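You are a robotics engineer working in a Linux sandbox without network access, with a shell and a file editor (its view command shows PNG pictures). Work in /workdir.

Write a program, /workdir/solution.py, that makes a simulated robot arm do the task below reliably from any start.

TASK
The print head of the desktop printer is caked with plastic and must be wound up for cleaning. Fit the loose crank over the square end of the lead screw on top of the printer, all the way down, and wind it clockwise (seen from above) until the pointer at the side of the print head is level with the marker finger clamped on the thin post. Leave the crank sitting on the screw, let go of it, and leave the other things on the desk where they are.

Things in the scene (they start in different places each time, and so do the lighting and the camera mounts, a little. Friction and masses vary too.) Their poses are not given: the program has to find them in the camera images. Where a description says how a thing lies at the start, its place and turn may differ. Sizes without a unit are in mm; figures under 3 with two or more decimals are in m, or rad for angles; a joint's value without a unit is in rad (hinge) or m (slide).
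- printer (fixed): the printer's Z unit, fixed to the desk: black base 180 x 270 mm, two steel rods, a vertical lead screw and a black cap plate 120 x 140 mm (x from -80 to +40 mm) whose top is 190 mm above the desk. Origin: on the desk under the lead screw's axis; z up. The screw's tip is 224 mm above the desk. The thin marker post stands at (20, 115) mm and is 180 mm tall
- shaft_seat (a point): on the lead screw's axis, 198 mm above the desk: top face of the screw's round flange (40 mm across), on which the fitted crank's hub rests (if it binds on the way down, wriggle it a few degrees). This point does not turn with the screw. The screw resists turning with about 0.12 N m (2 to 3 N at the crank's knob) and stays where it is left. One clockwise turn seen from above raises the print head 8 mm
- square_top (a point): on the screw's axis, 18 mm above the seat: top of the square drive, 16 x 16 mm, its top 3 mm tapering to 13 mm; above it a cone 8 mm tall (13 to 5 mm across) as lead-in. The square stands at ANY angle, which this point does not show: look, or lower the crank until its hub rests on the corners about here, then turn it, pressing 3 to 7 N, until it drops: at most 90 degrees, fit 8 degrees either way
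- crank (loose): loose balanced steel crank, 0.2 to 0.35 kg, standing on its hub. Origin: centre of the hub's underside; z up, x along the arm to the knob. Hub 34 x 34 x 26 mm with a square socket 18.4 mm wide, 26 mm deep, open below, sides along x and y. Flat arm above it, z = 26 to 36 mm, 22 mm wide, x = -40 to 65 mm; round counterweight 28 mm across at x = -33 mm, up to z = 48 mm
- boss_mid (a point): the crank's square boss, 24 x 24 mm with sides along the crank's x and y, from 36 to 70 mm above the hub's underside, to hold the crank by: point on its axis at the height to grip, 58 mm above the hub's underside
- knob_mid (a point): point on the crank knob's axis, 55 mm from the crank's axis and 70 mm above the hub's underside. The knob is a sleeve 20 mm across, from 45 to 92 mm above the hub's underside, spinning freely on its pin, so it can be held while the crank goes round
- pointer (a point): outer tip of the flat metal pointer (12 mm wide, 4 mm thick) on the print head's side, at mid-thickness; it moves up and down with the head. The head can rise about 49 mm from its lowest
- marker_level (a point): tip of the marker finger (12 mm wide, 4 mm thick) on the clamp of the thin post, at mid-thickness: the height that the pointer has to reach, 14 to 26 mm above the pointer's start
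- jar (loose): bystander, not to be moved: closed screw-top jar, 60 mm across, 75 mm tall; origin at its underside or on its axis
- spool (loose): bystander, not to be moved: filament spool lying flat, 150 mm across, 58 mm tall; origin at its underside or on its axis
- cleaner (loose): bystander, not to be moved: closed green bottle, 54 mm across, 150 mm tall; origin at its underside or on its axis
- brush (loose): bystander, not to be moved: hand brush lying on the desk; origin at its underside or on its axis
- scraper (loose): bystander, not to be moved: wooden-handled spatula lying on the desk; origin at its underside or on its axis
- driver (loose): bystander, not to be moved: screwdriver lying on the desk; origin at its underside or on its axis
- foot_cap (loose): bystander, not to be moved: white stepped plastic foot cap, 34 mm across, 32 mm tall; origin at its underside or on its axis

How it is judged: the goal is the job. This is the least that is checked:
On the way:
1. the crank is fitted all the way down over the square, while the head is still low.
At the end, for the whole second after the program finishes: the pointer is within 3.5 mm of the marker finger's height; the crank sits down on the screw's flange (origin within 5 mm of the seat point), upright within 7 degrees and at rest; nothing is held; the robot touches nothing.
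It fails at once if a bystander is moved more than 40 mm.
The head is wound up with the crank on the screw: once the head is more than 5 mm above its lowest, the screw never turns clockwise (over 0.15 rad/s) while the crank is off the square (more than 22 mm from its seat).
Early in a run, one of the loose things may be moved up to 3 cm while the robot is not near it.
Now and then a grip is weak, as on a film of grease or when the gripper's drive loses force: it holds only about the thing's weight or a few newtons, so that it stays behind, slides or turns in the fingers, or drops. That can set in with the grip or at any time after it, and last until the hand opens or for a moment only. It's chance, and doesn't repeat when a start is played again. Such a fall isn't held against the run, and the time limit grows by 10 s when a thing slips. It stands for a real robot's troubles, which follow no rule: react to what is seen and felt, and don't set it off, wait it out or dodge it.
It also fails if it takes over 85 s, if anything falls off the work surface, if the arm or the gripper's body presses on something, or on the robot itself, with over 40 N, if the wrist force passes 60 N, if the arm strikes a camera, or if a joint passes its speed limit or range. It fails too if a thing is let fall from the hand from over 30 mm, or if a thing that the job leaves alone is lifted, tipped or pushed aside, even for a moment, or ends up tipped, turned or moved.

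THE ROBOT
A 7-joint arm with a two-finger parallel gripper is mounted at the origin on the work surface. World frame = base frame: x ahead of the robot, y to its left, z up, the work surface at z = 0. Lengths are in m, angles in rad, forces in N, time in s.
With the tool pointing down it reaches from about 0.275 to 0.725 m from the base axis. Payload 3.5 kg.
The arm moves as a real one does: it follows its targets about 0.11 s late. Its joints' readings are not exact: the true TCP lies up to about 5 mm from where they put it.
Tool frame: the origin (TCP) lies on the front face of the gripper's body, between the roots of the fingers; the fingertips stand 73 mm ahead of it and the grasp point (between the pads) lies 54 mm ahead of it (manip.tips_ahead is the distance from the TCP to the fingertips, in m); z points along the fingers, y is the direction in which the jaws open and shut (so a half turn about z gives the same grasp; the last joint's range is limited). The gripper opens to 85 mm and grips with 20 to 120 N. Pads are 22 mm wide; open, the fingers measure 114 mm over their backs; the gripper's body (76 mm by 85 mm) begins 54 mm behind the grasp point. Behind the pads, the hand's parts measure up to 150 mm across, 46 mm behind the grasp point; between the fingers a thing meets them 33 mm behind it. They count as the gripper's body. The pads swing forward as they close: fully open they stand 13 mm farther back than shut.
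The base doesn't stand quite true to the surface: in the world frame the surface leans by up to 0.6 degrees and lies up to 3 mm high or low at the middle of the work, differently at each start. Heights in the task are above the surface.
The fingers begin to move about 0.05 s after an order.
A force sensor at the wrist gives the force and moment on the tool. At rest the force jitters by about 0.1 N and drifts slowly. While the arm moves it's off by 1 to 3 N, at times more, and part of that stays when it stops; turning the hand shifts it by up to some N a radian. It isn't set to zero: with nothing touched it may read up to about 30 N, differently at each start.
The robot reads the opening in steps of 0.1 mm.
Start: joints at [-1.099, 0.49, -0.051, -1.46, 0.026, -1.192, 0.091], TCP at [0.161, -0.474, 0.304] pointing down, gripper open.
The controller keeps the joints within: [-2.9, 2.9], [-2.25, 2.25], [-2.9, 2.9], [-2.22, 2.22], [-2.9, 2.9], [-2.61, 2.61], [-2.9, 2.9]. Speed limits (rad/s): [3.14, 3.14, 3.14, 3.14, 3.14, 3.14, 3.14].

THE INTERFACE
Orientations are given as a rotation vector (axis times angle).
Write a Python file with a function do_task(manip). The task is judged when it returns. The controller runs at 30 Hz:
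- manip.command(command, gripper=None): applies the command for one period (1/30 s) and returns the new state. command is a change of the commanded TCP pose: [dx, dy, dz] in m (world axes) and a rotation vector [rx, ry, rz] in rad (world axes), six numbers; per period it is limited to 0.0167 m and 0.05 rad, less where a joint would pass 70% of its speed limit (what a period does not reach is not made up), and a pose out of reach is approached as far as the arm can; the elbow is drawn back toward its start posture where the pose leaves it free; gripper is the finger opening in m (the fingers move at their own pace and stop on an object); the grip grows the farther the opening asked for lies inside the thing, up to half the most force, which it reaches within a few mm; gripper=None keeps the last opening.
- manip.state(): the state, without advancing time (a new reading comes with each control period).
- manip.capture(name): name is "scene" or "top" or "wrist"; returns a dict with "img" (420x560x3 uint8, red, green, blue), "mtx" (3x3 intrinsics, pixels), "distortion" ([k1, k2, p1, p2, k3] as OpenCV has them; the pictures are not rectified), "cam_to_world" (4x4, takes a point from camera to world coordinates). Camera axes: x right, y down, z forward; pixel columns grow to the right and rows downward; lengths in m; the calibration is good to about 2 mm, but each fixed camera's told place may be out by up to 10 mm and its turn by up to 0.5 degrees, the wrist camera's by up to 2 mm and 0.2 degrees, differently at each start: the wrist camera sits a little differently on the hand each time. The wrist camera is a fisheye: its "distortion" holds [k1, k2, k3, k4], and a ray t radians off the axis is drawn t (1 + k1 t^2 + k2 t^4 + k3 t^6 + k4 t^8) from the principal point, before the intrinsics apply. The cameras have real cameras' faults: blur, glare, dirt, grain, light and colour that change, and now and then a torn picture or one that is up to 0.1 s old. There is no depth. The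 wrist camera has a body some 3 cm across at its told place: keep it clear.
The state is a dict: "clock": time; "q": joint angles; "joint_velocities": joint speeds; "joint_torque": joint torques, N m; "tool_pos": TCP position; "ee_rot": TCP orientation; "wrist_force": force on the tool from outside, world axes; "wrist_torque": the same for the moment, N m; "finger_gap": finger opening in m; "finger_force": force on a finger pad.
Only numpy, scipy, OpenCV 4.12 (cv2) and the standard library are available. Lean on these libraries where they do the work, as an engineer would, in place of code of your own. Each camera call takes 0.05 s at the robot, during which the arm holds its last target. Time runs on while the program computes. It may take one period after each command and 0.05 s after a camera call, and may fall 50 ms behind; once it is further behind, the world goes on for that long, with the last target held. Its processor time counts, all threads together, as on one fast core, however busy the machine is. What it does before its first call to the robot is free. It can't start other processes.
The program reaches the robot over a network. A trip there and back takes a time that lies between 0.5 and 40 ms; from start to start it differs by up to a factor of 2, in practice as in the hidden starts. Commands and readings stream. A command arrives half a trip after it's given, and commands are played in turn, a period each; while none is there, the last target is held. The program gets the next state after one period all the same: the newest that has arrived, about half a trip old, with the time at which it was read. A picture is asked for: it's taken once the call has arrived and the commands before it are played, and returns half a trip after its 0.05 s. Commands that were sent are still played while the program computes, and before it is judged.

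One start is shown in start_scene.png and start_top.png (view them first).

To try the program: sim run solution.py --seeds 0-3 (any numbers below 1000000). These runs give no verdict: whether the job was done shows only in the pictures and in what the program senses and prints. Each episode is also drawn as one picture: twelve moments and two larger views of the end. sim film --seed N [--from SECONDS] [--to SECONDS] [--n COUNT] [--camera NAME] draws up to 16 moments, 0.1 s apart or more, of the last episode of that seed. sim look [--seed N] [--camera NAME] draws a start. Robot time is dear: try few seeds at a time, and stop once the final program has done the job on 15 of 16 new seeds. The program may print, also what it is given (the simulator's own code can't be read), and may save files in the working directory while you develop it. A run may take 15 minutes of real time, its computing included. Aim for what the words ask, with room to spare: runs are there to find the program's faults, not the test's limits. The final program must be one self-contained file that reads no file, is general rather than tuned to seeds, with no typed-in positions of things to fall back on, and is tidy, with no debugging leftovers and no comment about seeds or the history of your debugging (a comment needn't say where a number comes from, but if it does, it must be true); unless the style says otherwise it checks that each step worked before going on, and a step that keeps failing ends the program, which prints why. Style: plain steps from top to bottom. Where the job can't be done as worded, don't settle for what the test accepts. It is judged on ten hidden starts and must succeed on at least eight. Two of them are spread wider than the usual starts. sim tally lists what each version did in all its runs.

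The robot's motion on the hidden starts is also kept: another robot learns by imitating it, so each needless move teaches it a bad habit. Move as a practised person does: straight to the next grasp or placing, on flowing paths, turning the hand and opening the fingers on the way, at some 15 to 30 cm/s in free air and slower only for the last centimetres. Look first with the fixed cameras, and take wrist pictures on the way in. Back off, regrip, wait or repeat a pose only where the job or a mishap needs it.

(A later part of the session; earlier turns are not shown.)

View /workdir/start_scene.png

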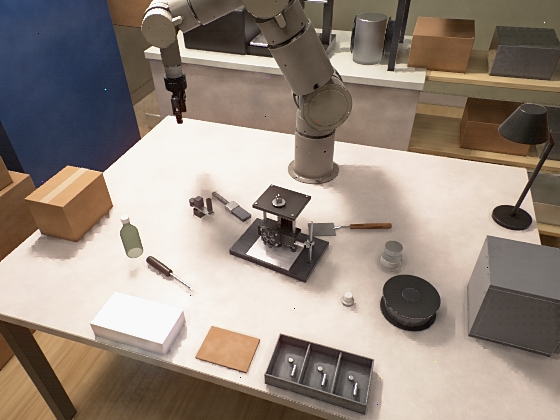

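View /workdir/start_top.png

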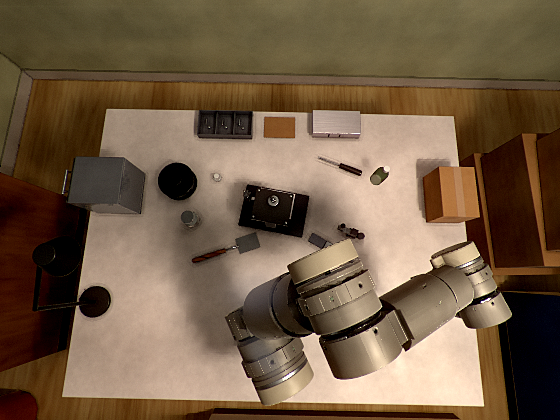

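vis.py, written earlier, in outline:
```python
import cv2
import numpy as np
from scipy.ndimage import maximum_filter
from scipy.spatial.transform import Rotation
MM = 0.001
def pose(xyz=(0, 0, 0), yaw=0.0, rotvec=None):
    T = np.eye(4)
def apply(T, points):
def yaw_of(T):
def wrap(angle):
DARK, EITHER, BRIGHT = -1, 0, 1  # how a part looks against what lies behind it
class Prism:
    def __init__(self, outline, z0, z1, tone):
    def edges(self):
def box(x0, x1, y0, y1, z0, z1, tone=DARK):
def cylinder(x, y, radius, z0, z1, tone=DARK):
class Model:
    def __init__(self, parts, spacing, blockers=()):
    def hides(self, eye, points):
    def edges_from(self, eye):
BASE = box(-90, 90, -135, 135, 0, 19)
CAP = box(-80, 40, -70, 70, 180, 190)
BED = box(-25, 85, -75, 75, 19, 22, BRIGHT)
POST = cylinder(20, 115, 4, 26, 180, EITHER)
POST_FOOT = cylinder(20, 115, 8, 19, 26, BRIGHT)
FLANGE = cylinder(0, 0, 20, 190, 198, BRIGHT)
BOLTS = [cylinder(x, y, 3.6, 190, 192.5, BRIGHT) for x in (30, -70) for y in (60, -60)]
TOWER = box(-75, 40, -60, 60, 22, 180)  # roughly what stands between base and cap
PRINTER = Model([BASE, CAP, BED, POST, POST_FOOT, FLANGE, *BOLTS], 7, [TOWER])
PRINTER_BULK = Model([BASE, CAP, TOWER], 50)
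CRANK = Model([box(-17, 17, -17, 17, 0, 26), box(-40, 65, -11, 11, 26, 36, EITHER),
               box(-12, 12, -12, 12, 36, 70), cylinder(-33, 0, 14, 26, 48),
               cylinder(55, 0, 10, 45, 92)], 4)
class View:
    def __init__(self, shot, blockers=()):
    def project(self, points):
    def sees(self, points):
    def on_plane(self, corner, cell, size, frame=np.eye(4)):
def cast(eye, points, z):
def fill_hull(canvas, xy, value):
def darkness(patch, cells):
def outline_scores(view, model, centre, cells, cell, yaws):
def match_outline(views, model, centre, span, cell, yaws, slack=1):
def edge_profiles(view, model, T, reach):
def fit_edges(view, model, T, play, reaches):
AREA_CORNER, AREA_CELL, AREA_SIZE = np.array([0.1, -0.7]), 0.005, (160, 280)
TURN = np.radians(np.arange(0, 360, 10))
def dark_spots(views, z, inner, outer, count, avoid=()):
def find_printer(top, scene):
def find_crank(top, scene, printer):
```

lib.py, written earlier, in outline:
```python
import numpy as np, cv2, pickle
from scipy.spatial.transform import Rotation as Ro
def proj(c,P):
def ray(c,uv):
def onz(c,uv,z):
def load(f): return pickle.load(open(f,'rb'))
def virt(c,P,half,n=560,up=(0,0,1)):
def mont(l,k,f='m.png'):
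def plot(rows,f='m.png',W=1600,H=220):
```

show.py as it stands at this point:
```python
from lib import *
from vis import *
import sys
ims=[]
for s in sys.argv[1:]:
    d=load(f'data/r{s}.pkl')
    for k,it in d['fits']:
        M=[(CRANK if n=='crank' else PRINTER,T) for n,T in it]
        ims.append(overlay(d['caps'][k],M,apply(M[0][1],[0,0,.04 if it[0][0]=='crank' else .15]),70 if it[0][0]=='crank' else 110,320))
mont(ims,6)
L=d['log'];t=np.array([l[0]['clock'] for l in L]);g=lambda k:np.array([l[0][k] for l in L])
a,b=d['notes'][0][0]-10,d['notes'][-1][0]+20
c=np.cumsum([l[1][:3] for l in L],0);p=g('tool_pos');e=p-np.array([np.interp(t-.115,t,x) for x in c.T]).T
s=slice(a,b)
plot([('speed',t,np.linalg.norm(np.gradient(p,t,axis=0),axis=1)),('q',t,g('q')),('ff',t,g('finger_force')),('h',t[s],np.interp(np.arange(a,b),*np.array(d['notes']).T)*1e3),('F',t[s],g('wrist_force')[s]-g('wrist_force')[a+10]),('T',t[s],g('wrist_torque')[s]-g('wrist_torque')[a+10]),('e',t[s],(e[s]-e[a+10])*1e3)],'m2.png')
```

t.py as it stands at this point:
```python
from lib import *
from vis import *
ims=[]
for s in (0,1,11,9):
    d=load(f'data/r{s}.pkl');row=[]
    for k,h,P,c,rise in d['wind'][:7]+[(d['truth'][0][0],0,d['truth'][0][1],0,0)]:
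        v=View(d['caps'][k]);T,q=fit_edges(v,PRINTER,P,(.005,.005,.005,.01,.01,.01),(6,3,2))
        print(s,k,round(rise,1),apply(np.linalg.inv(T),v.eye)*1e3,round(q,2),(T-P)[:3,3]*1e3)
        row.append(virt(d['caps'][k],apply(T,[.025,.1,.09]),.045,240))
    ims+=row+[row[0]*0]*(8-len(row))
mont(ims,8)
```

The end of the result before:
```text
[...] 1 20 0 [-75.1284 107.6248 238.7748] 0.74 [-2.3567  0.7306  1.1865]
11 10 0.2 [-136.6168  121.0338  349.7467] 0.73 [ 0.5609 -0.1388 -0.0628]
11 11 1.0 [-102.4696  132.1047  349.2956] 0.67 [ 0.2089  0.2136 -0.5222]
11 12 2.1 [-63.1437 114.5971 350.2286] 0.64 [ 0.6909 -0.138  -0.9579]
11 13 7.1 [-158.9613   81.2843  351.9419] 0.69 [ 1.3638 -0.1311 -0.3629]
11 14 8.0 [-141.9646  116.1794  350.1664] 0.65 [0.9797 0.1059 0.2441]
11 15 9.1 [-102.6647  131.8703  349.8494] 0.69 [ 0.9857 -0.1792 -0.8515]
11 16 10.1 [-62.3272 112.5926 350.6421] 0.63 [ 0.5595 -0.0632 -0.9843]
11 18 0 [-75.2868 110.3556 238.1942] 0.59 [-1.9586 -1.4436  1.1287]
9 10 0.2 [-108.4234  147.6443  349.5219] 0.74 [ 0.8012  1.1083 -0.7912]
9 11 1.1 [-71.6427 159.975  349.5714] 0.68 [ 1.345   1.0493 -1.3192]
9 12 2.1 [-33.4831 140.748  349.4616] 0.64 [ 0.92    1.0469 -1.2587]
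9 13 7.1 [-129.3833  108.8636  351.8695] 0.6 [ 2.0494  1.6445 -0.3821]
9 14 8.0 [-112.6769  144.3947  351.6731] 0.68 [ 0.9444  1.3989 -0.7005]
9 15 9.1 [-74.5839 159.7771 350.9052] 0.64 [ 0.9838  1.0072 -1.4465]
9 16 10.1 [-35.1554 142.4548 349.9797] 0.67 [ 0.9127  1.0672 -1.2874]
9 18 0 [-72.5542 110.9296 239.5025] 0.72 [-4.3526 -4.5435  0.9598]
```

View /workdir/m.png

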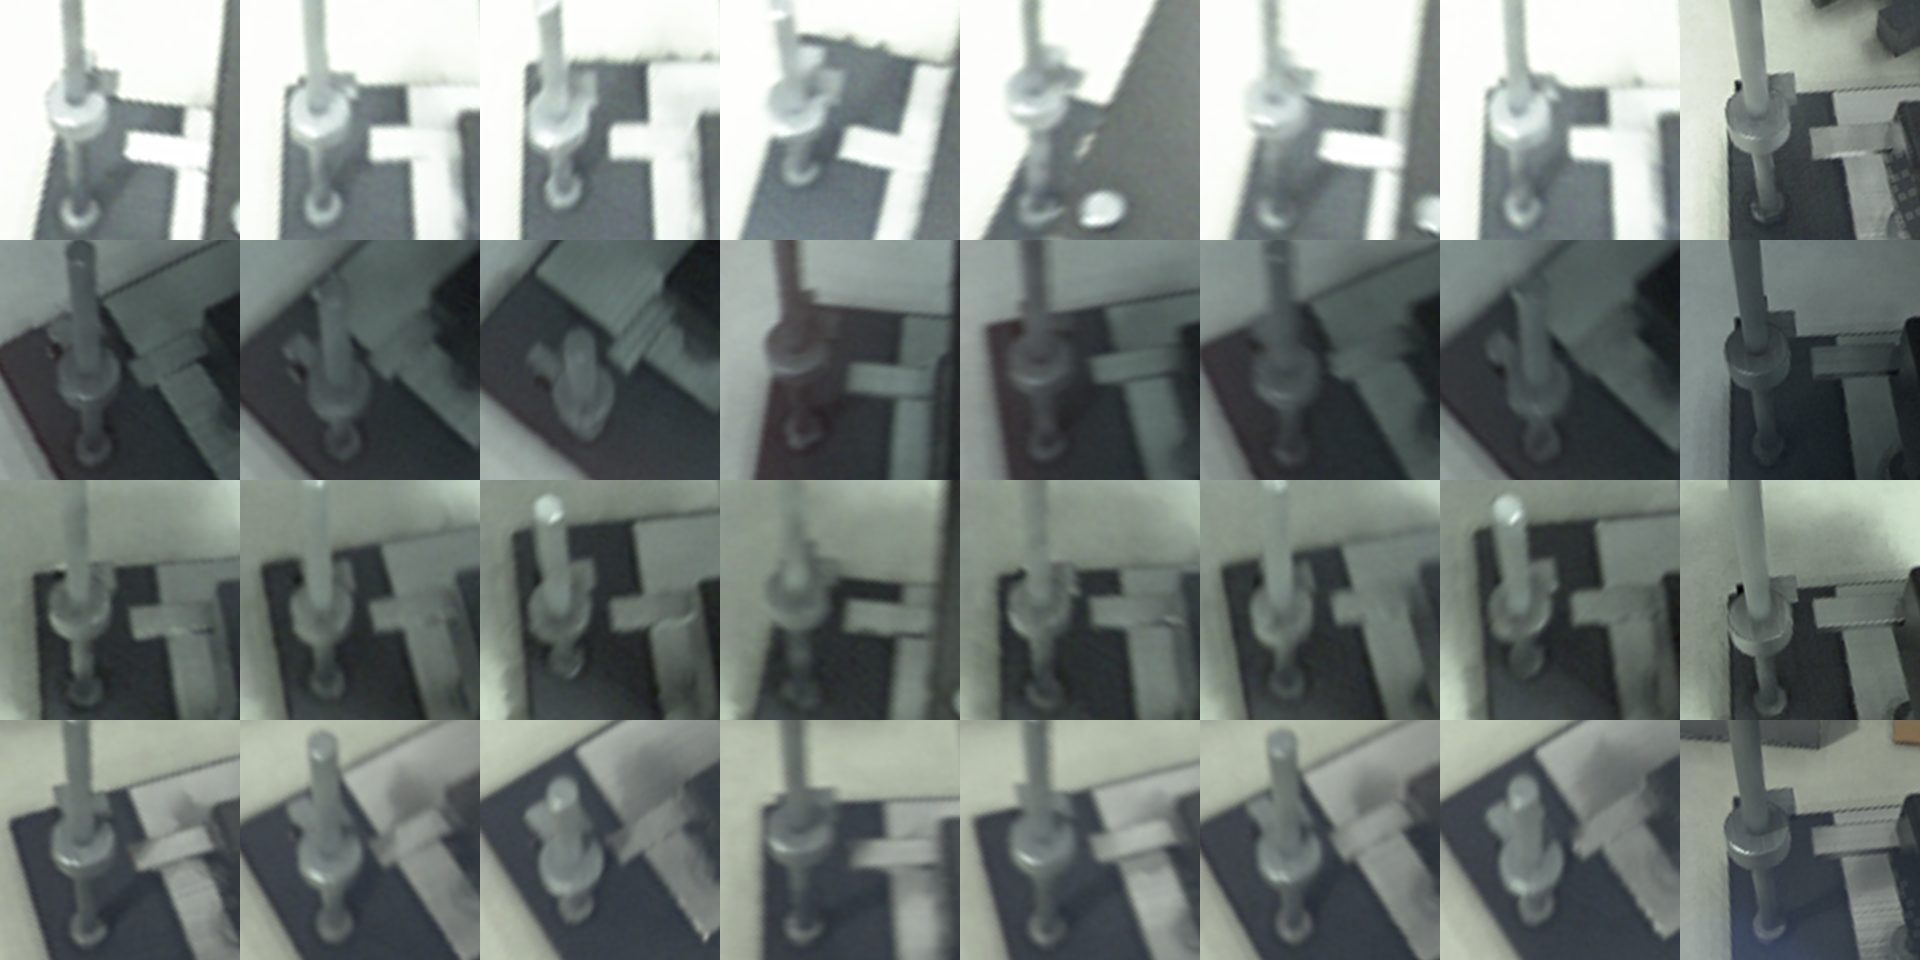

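```bash
cd /workdir; cat > gap.py <<'E'
from vis import *
POINTER = box(14, 26, 60, 95.6, -2, 2, BRIGHT)
CLAMP = [box(26, 38, 101, 115, -2, 2, EITHER), box(26, 44, 111, 119, -4, 4, EITHER), cylinder(20, 115, 11, -5.3, 5.3, BRIGHT)]
PM = Model([box(14, 26, 68, 95.6, -2, 2, BRIGHT)], 2); CM = Model(CLAMP, 2, [cylinder(20, 115, 4, -60, 80)])
def by_edges(v, T, m, lo, hi):
    v.blockers.append((Model([CAP], 1000), T))
    zs = np.arange(lo, hi, .0005); sc = [np.sqrt(edge_profiles(v, m, T @ pose([0, 0, z]), 0)[4].max(1)).mean() for z in zs]
    v.blockers.pop()
    return zs[np.argmax(sc)]

def painter(view, printer, x, y, level, cell=0.0005, k=2, blur=1.0):
    eye = apply(np.linalg.inv(printer), view.eye)
    corner = np.array([x[0], y[0]]); size = (round((x[1]-x[0]) / cell / k), round((y[1]-y[0]) / cell / k))
    seen = view.on_plane(np.r_[corner + cell * (k - 1) / 2, level], cell * k, size, printer)
    def paint(canvas, part, label, lift=0.0, floor=0.0):
        for points, value in ((part.corners, label), (part.high, label + 1)):
            points = points + lift * np.array([0, 0, 1]); points[:, 2] = np.maximum(points[:, 2], floor)
            fill_hull(canvas, (cast(eye, points, level) - corner) / cell, value)
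    back = np.zeros((size[1] * k, size[0] * k), np.uint8)
    for part, label in ((BASE, 1), (BED, 3), (POST_FOOT, 5), (POST, 5)): paint(back, part, label)
    cap = np.zeros_like(back); paint(cap, CAP, 1)
    free = cv2.dilate(cap, np.ones((9, 9), np.uint8))[::k, ::k].ravel() == 0
    def misfit(zp, zm, show=False):
        c = back.copy()
        paint(c, POINTER, 7, zp)
        paint(c, CLAMP[0], 9, zm); paint(c, CLAMP[1], 9, zm); paint(c, CLAMP[2], 11, zm)
        paint(c, POST, 13, floor=zm + .0053)
        A = np.array([cv2.GaussianBlur(cv2.resize(np.float32(c == l), size, interpolation=cv2.INTER_AREA), (0, 0), blur).ravel()[free] for l in range(15)])
        b = seen.ravel()[free]
        w = np.linalg.solve(A @ A.T + 1e-2 * np.eye(15), A @ b + 1e-2 * b.mean())
        if show:
            im = seen.copy().ravel(); im[free] = w @ A; return np.hstack([seen, im.reshape(seen.shape)])
        return np.mean((w @ A - b) ** 2)
    return misfit
def by_paint(v, T, blur=1.0):
    f = painter(v, T, (-.015, .06), (.072, .135), .095, blur=blur)
    zp, zm = .08, .1
    for it in range(2):
        zs = np.arange(.07, .12, .002) if it == 0 else zp + np.arange(-.002, .0021, .0004); zp = zs[np.argmin([f(z, zm) for z in zs])]
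        zs = np.arange(.08, .12, .002) if it == 0 else zm + np.arange(-.002, .0021, .0004); zm = zs[np.argmin([f(zp, z) for z in zs])]
    return zp, zm, f(zp, zm, True)
E
cat > t.py <<'E'
from lib import *
from gap import *
import sys,time
ims=[]
for s in sys.argv[1:]:
    d=load(f'data/r{s}.pkl');print()
    for k,h,P,c,rise in d['wind'][:6]+[(k,0,P,0,16 if s!='0' else 0) for k,P in d['truth']]:
        if s=='0':rise=0
        v=View(d['caps'][k]);T,q=fit_edges(v,PRINTER,P,(.005,.005,.005,.01,.01,.01),(6,3,2))
        a,b=by_edges(v,T,PM,.07,.115)*1e3,by_edges(v,T,CM,.085,.115)*1e3
        t=time.process_time();zp,zm,im=by_paint(v,T);t=time.process_time()-t
        print(s,k,np.round(apply(np.linalg.inv(T),v.eye)*1e3),f'edges {a-rise:.1f} {b:.1f} gap {b-a+rise:.1f} | paint {zp*1e3-rise:.1f} {zm*1e3:.1f} gap {(zm-zp)*1e3+rise:.1f} {t:.2f}')
        ims.append(cv2.resize(np.uint8(np.clip(im/im.max()*255,0,255)),None,fx=3,fy=3))
mont(ims,4)
E
OMP_NUM_THREADS=1 python3 t.py 0 1 11 9
```

View /workdir/m.png

```text

0 9 [-166.   79.  355.] edges 80.0 100.5 gap 20.5 | paint 80.0 100.0 gap 20.0 0.07
0 10 [-135.  106.  355.] edges 79.5 100.0 gap 20.5 | paint 80.4 100.0 gap 19.6 0.05
0 11 [-95. 105. 354.] edges 78.5 98.5 gap 20.0 | paint 80.0 100.4 gap 20.4 0.05
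0 12 [-67.  81. 355.] edges 81.0 103.0 gap 22.0 | paint 80.8 102.8 gap 22.0 0.05
Traceback (most recent call last):
  File "/workdir/t.py", line 10, in <module>
    a,b=by_edges(v,T,PM,.07,.115)*1e3,by_edges(v,T,CM,.085,.115)*1e3
        ~~~~~~~~^^^^^^^^^^^^^^^^^
  File "/workdir/gap.py", line 7, in by_edges
    zs = np.arange(lo, hi, .0005); sc = [np.sqrt(edge_profiles(v, m, T @ pose([0, 0, z]), 0)[4].max(1)).mean() for z in zs]
                                                 ~~~~~~~~~~~~~^^^^^^^^^^^^^^^^^^^^^^^^^^^^^^
  File "/workdir/vis.py", line 209, in edge_profiles
    uv, along, aside = view.project(apply(T, [points, points + MM * tangents, points + MM * out])).reshape(3, -1, 2)
                       ~~~~~~~~~~~~^^^^^^^^^^^^^^^^^^^^^^^^^^^^^^^^^^^^^^^^^^^^^^^^^^^^^^^^^^^^^^^
  File "/workdir/vis.py", line 139, in project
    return self.lens.projectPoints(local[None], np.zeros(3), np.zeros(3), self.K, self.D)[0].reshape(-1, 2)
           ^^^^^^^^^^^^^^^^^^^^^^^^^^^^^^^^^^^^^^^^^^^^^^^^^^^^^^^^^^^^^^^^^^^^^^^^^^^^^^^^^^^^^^^^^
AttributeError: 'NoneType' object has no attribute 'reshape'
```

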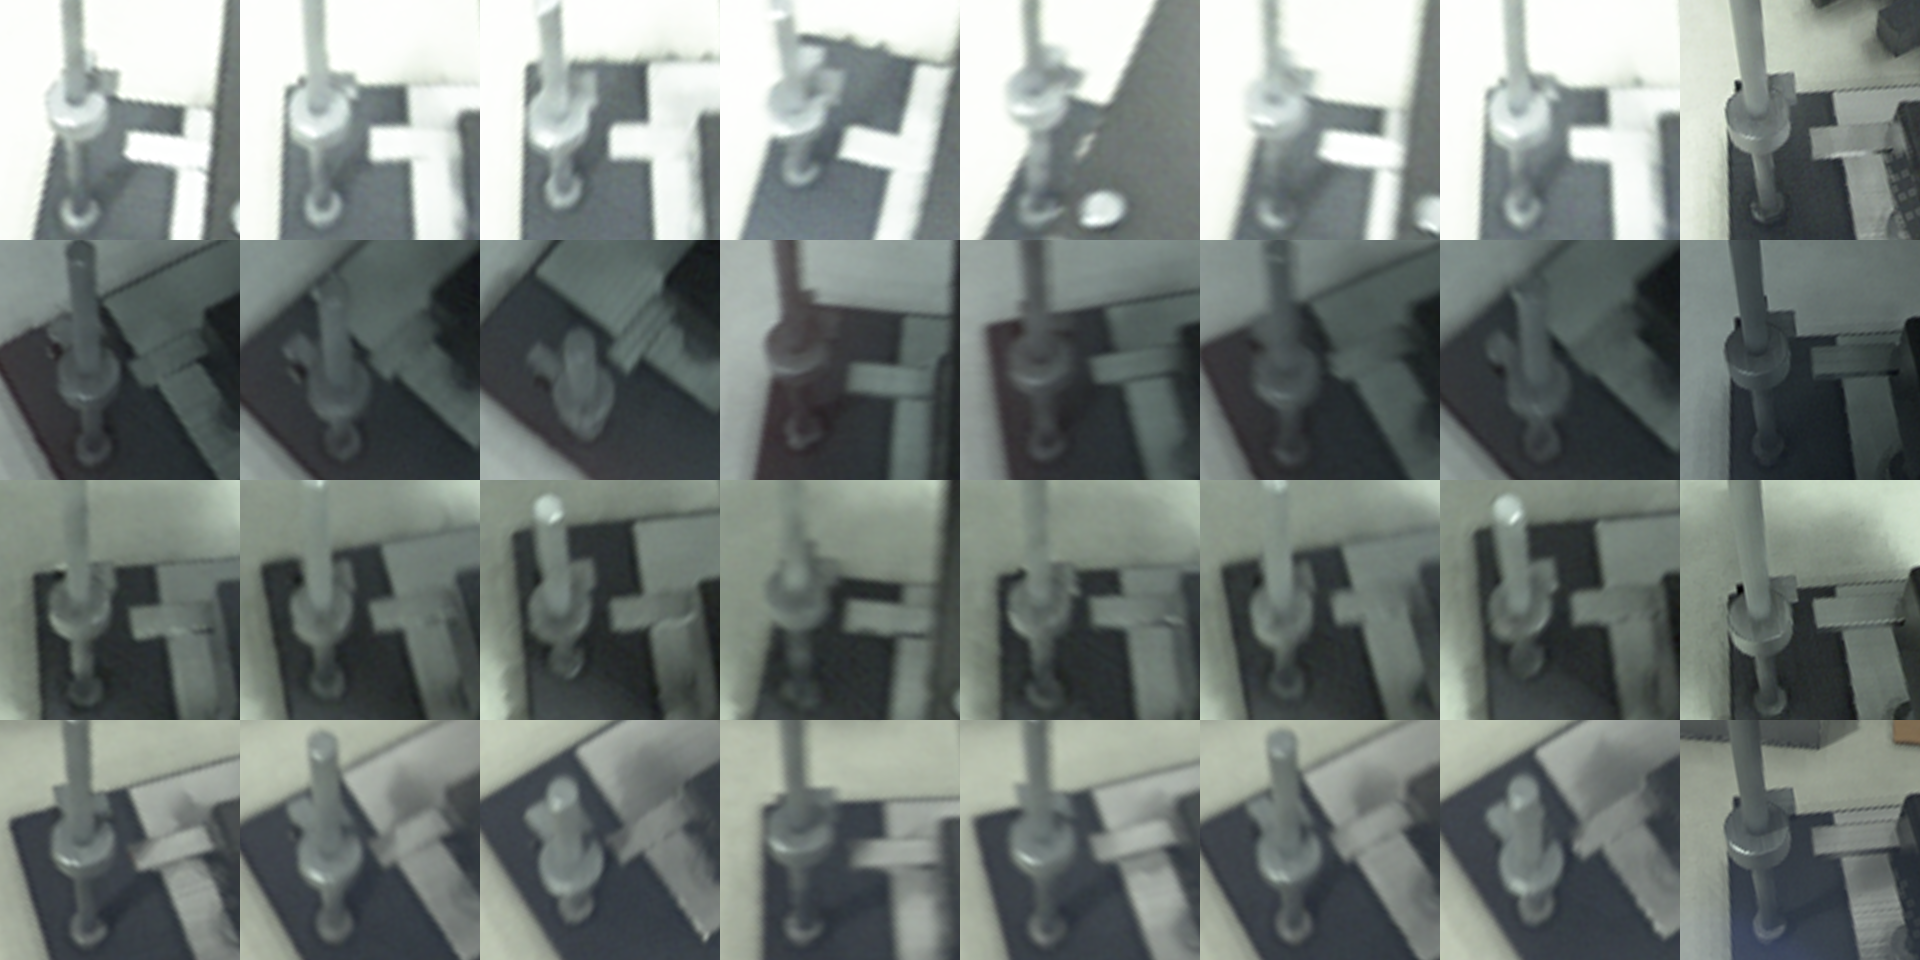

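```bash
cd /workdir; sed -i "s/^        a,b=by_edges/        e=apply(np.linalg.inv(T),v.eye)\n        if e[1]<.06 or e[0]>-.05: continue\n&/" t.py; OMP_NUM_THREADS=1 python3 t.py 0 1 11 9
```

View /workdir/m.png

```text

0 9 [-166.   79.  355.] edges 80.0 100.5 gap 20.5 | paint 80.0 100.0 gap 20.0 0.05
0 10 [-135.  106.  355.] edges 79.5 100.0 gap 20.5 | paint 80.4 100.0 gap 19.6 0.04
0 11 [-95. 105. 354.] edges 78.5 98.5 gap 20.0 | paint 80.0 100.4 gap 20.4 0.04
0 12 [-67.  81. 355.] edges 81.0 103.0 gap 22.0 | paint 80.8 102.8 gap 22.0 0.04
0 14 [-168.   75.  355.] edges 80.0 100.5 gap 20.5 | paint 81.6 99.6 gap 18.0 0.04
0 18 [-71. 111. 240.] edges 80.0 100.5 gap 20.5 | paint 80.0 101.2 gap 21.2 0.04
0 19 [-71. 111. 240.] edges 80.0 100.0 gap 20.0 | paint 79.6 101.2 gap 21.6 0.04

1 10 [-82. 163. 349.] edges 76.3 101.0 gap 24.7 | paint 77.8 99.6 gap 21.8 0.04
1 13 [-103.   88.  349.] edges 79.9 103.5 gap 23.6 | paint 79.1 102.0 gap 22.9 0.04
1 14 [-109.  128.  350.] edges 80.4 102.0 gap 21.6 | paint 80.1 99.6 gap 19.5 0.04
1 15 [-89. 159. 349.] edges 76.1 98.5 gap 22.4 | paint 79.7 100.0 gap 20.3 0.04
1 20 [-75. 108. 239.] edges 78.5 101.0 gap 22.5 | paint 79.2 101.6 gap 22.4 0.04
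1 21 [-75. 108. 239.] edges 78.5 101.0 gap 22.5 | paint 79.2 101.6 gap 22.4 0.04

11 10 [-137.  121.  350.] edges 78.8 94.0 gap 15.2 | paint 79.4 96.0 gap 16.6 0.04
11 11 [-102.  132.  349.] edges 80.5 94.5 gap 14.0 | paint 82.2 96.8 gap 14.6 0.04
11 12 [-63. 115. 350.] edges 81.9 98.5 gap 16.6 | paint 82.7 99.6 gap 16.9 0.04
11 13 [-159.   81.  352.] edges 80.4 96.0 gap 15.6 | paint 80.5 96.8 gap 16.3 0.04
11 14 [-142.  116.  350.] edges 79.5 93.5 gap 14.0 | paint 79.6 94.8 gap 15.2 0.04
11 15 [-103.  132.  350.] edges 78.9 92.5 gap 13.6 | paint 80.9 94.8 gap 13.9 0.04
11 18 [-75. 110. 238.] edges 69.0 86.0 gap 17.0 | paint 69.6 84.8 gap 15.2 0.04
11 19 [-75. 110. 239.] edges 69.0 85.0 gap 16.0 | paint 69.6 84.8 gap 15.2 0.04

9 10 [-108.  148.  350.] edges 79.8 102.5 gap 22.7 | paint 78.2 102.0 gap 23.8 0.04
9 11 [-72. 160. 350.] edges 80.9 100.0 gap 19.1 | paint 74.5 108.0 gap 33.5 0.04
9 13 [-129.  109.  352.] edges 78.9 103.0 gap 24.1 | paint 77.3 103.6 gap 26.3 0.04
9 14 [-113.  144.  352.] edges 81.5 103.0 gap 21.5 | paint 77.2 102.8 gap 25.6 0.04
9 15 [-75. 160. 351.] edges 75.4 100.5 gap 25.1 | paint 79.3 107.6 gap 28.3 0.04
9 18 [-73. 111. 240.] edges 78.5 103.0 gap 24.5 | paint 78.0 103.2 gap 25.2 0.04
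9 19 [-73. 111. 240.] edges 78.5 103.0 gap 24.5 | paint 78.0 103.2 gap 25.2 0.05
```

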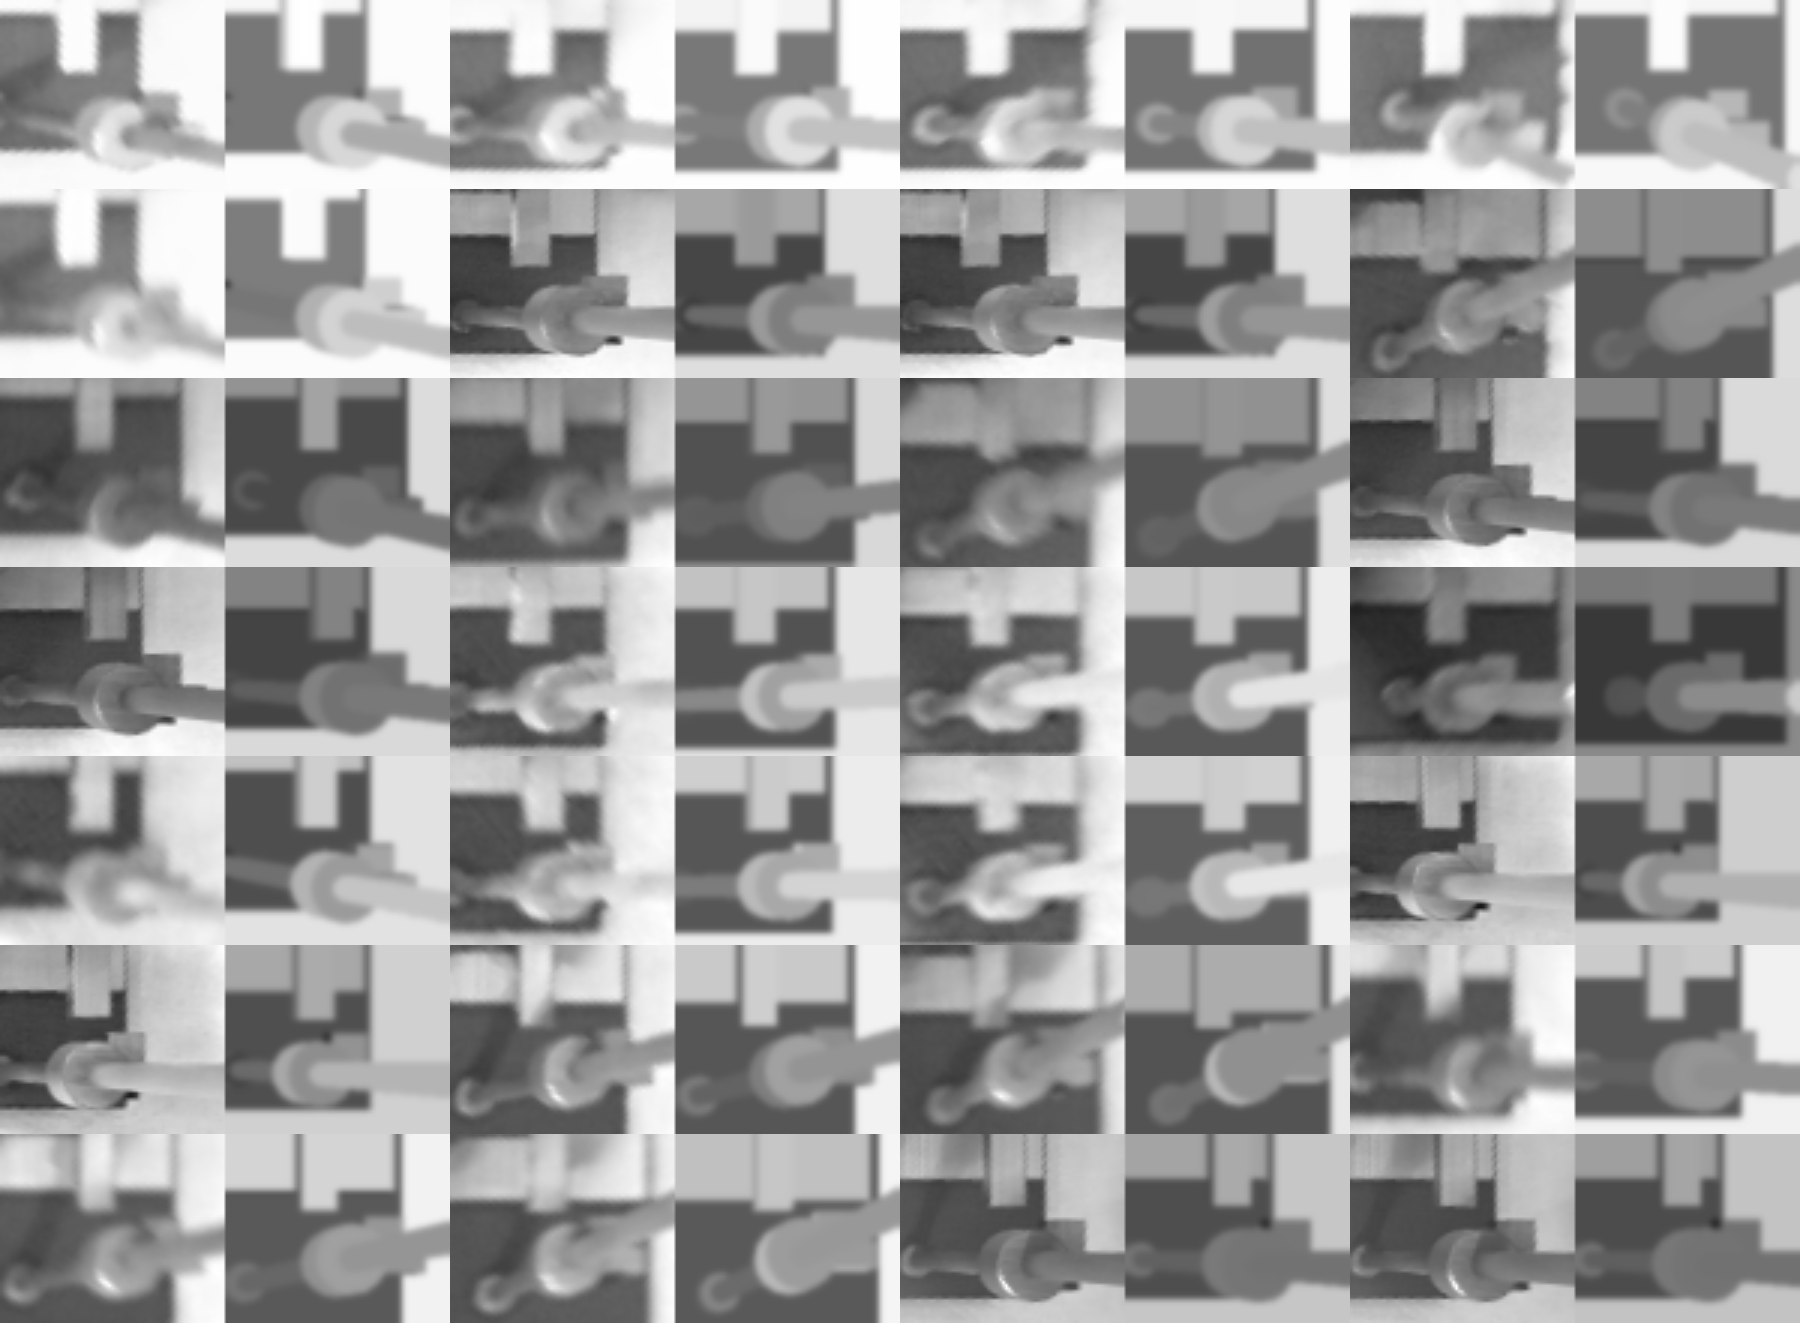

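```bash
cd /workdir; python3 show.py 11
```

View /workdir/m2.png

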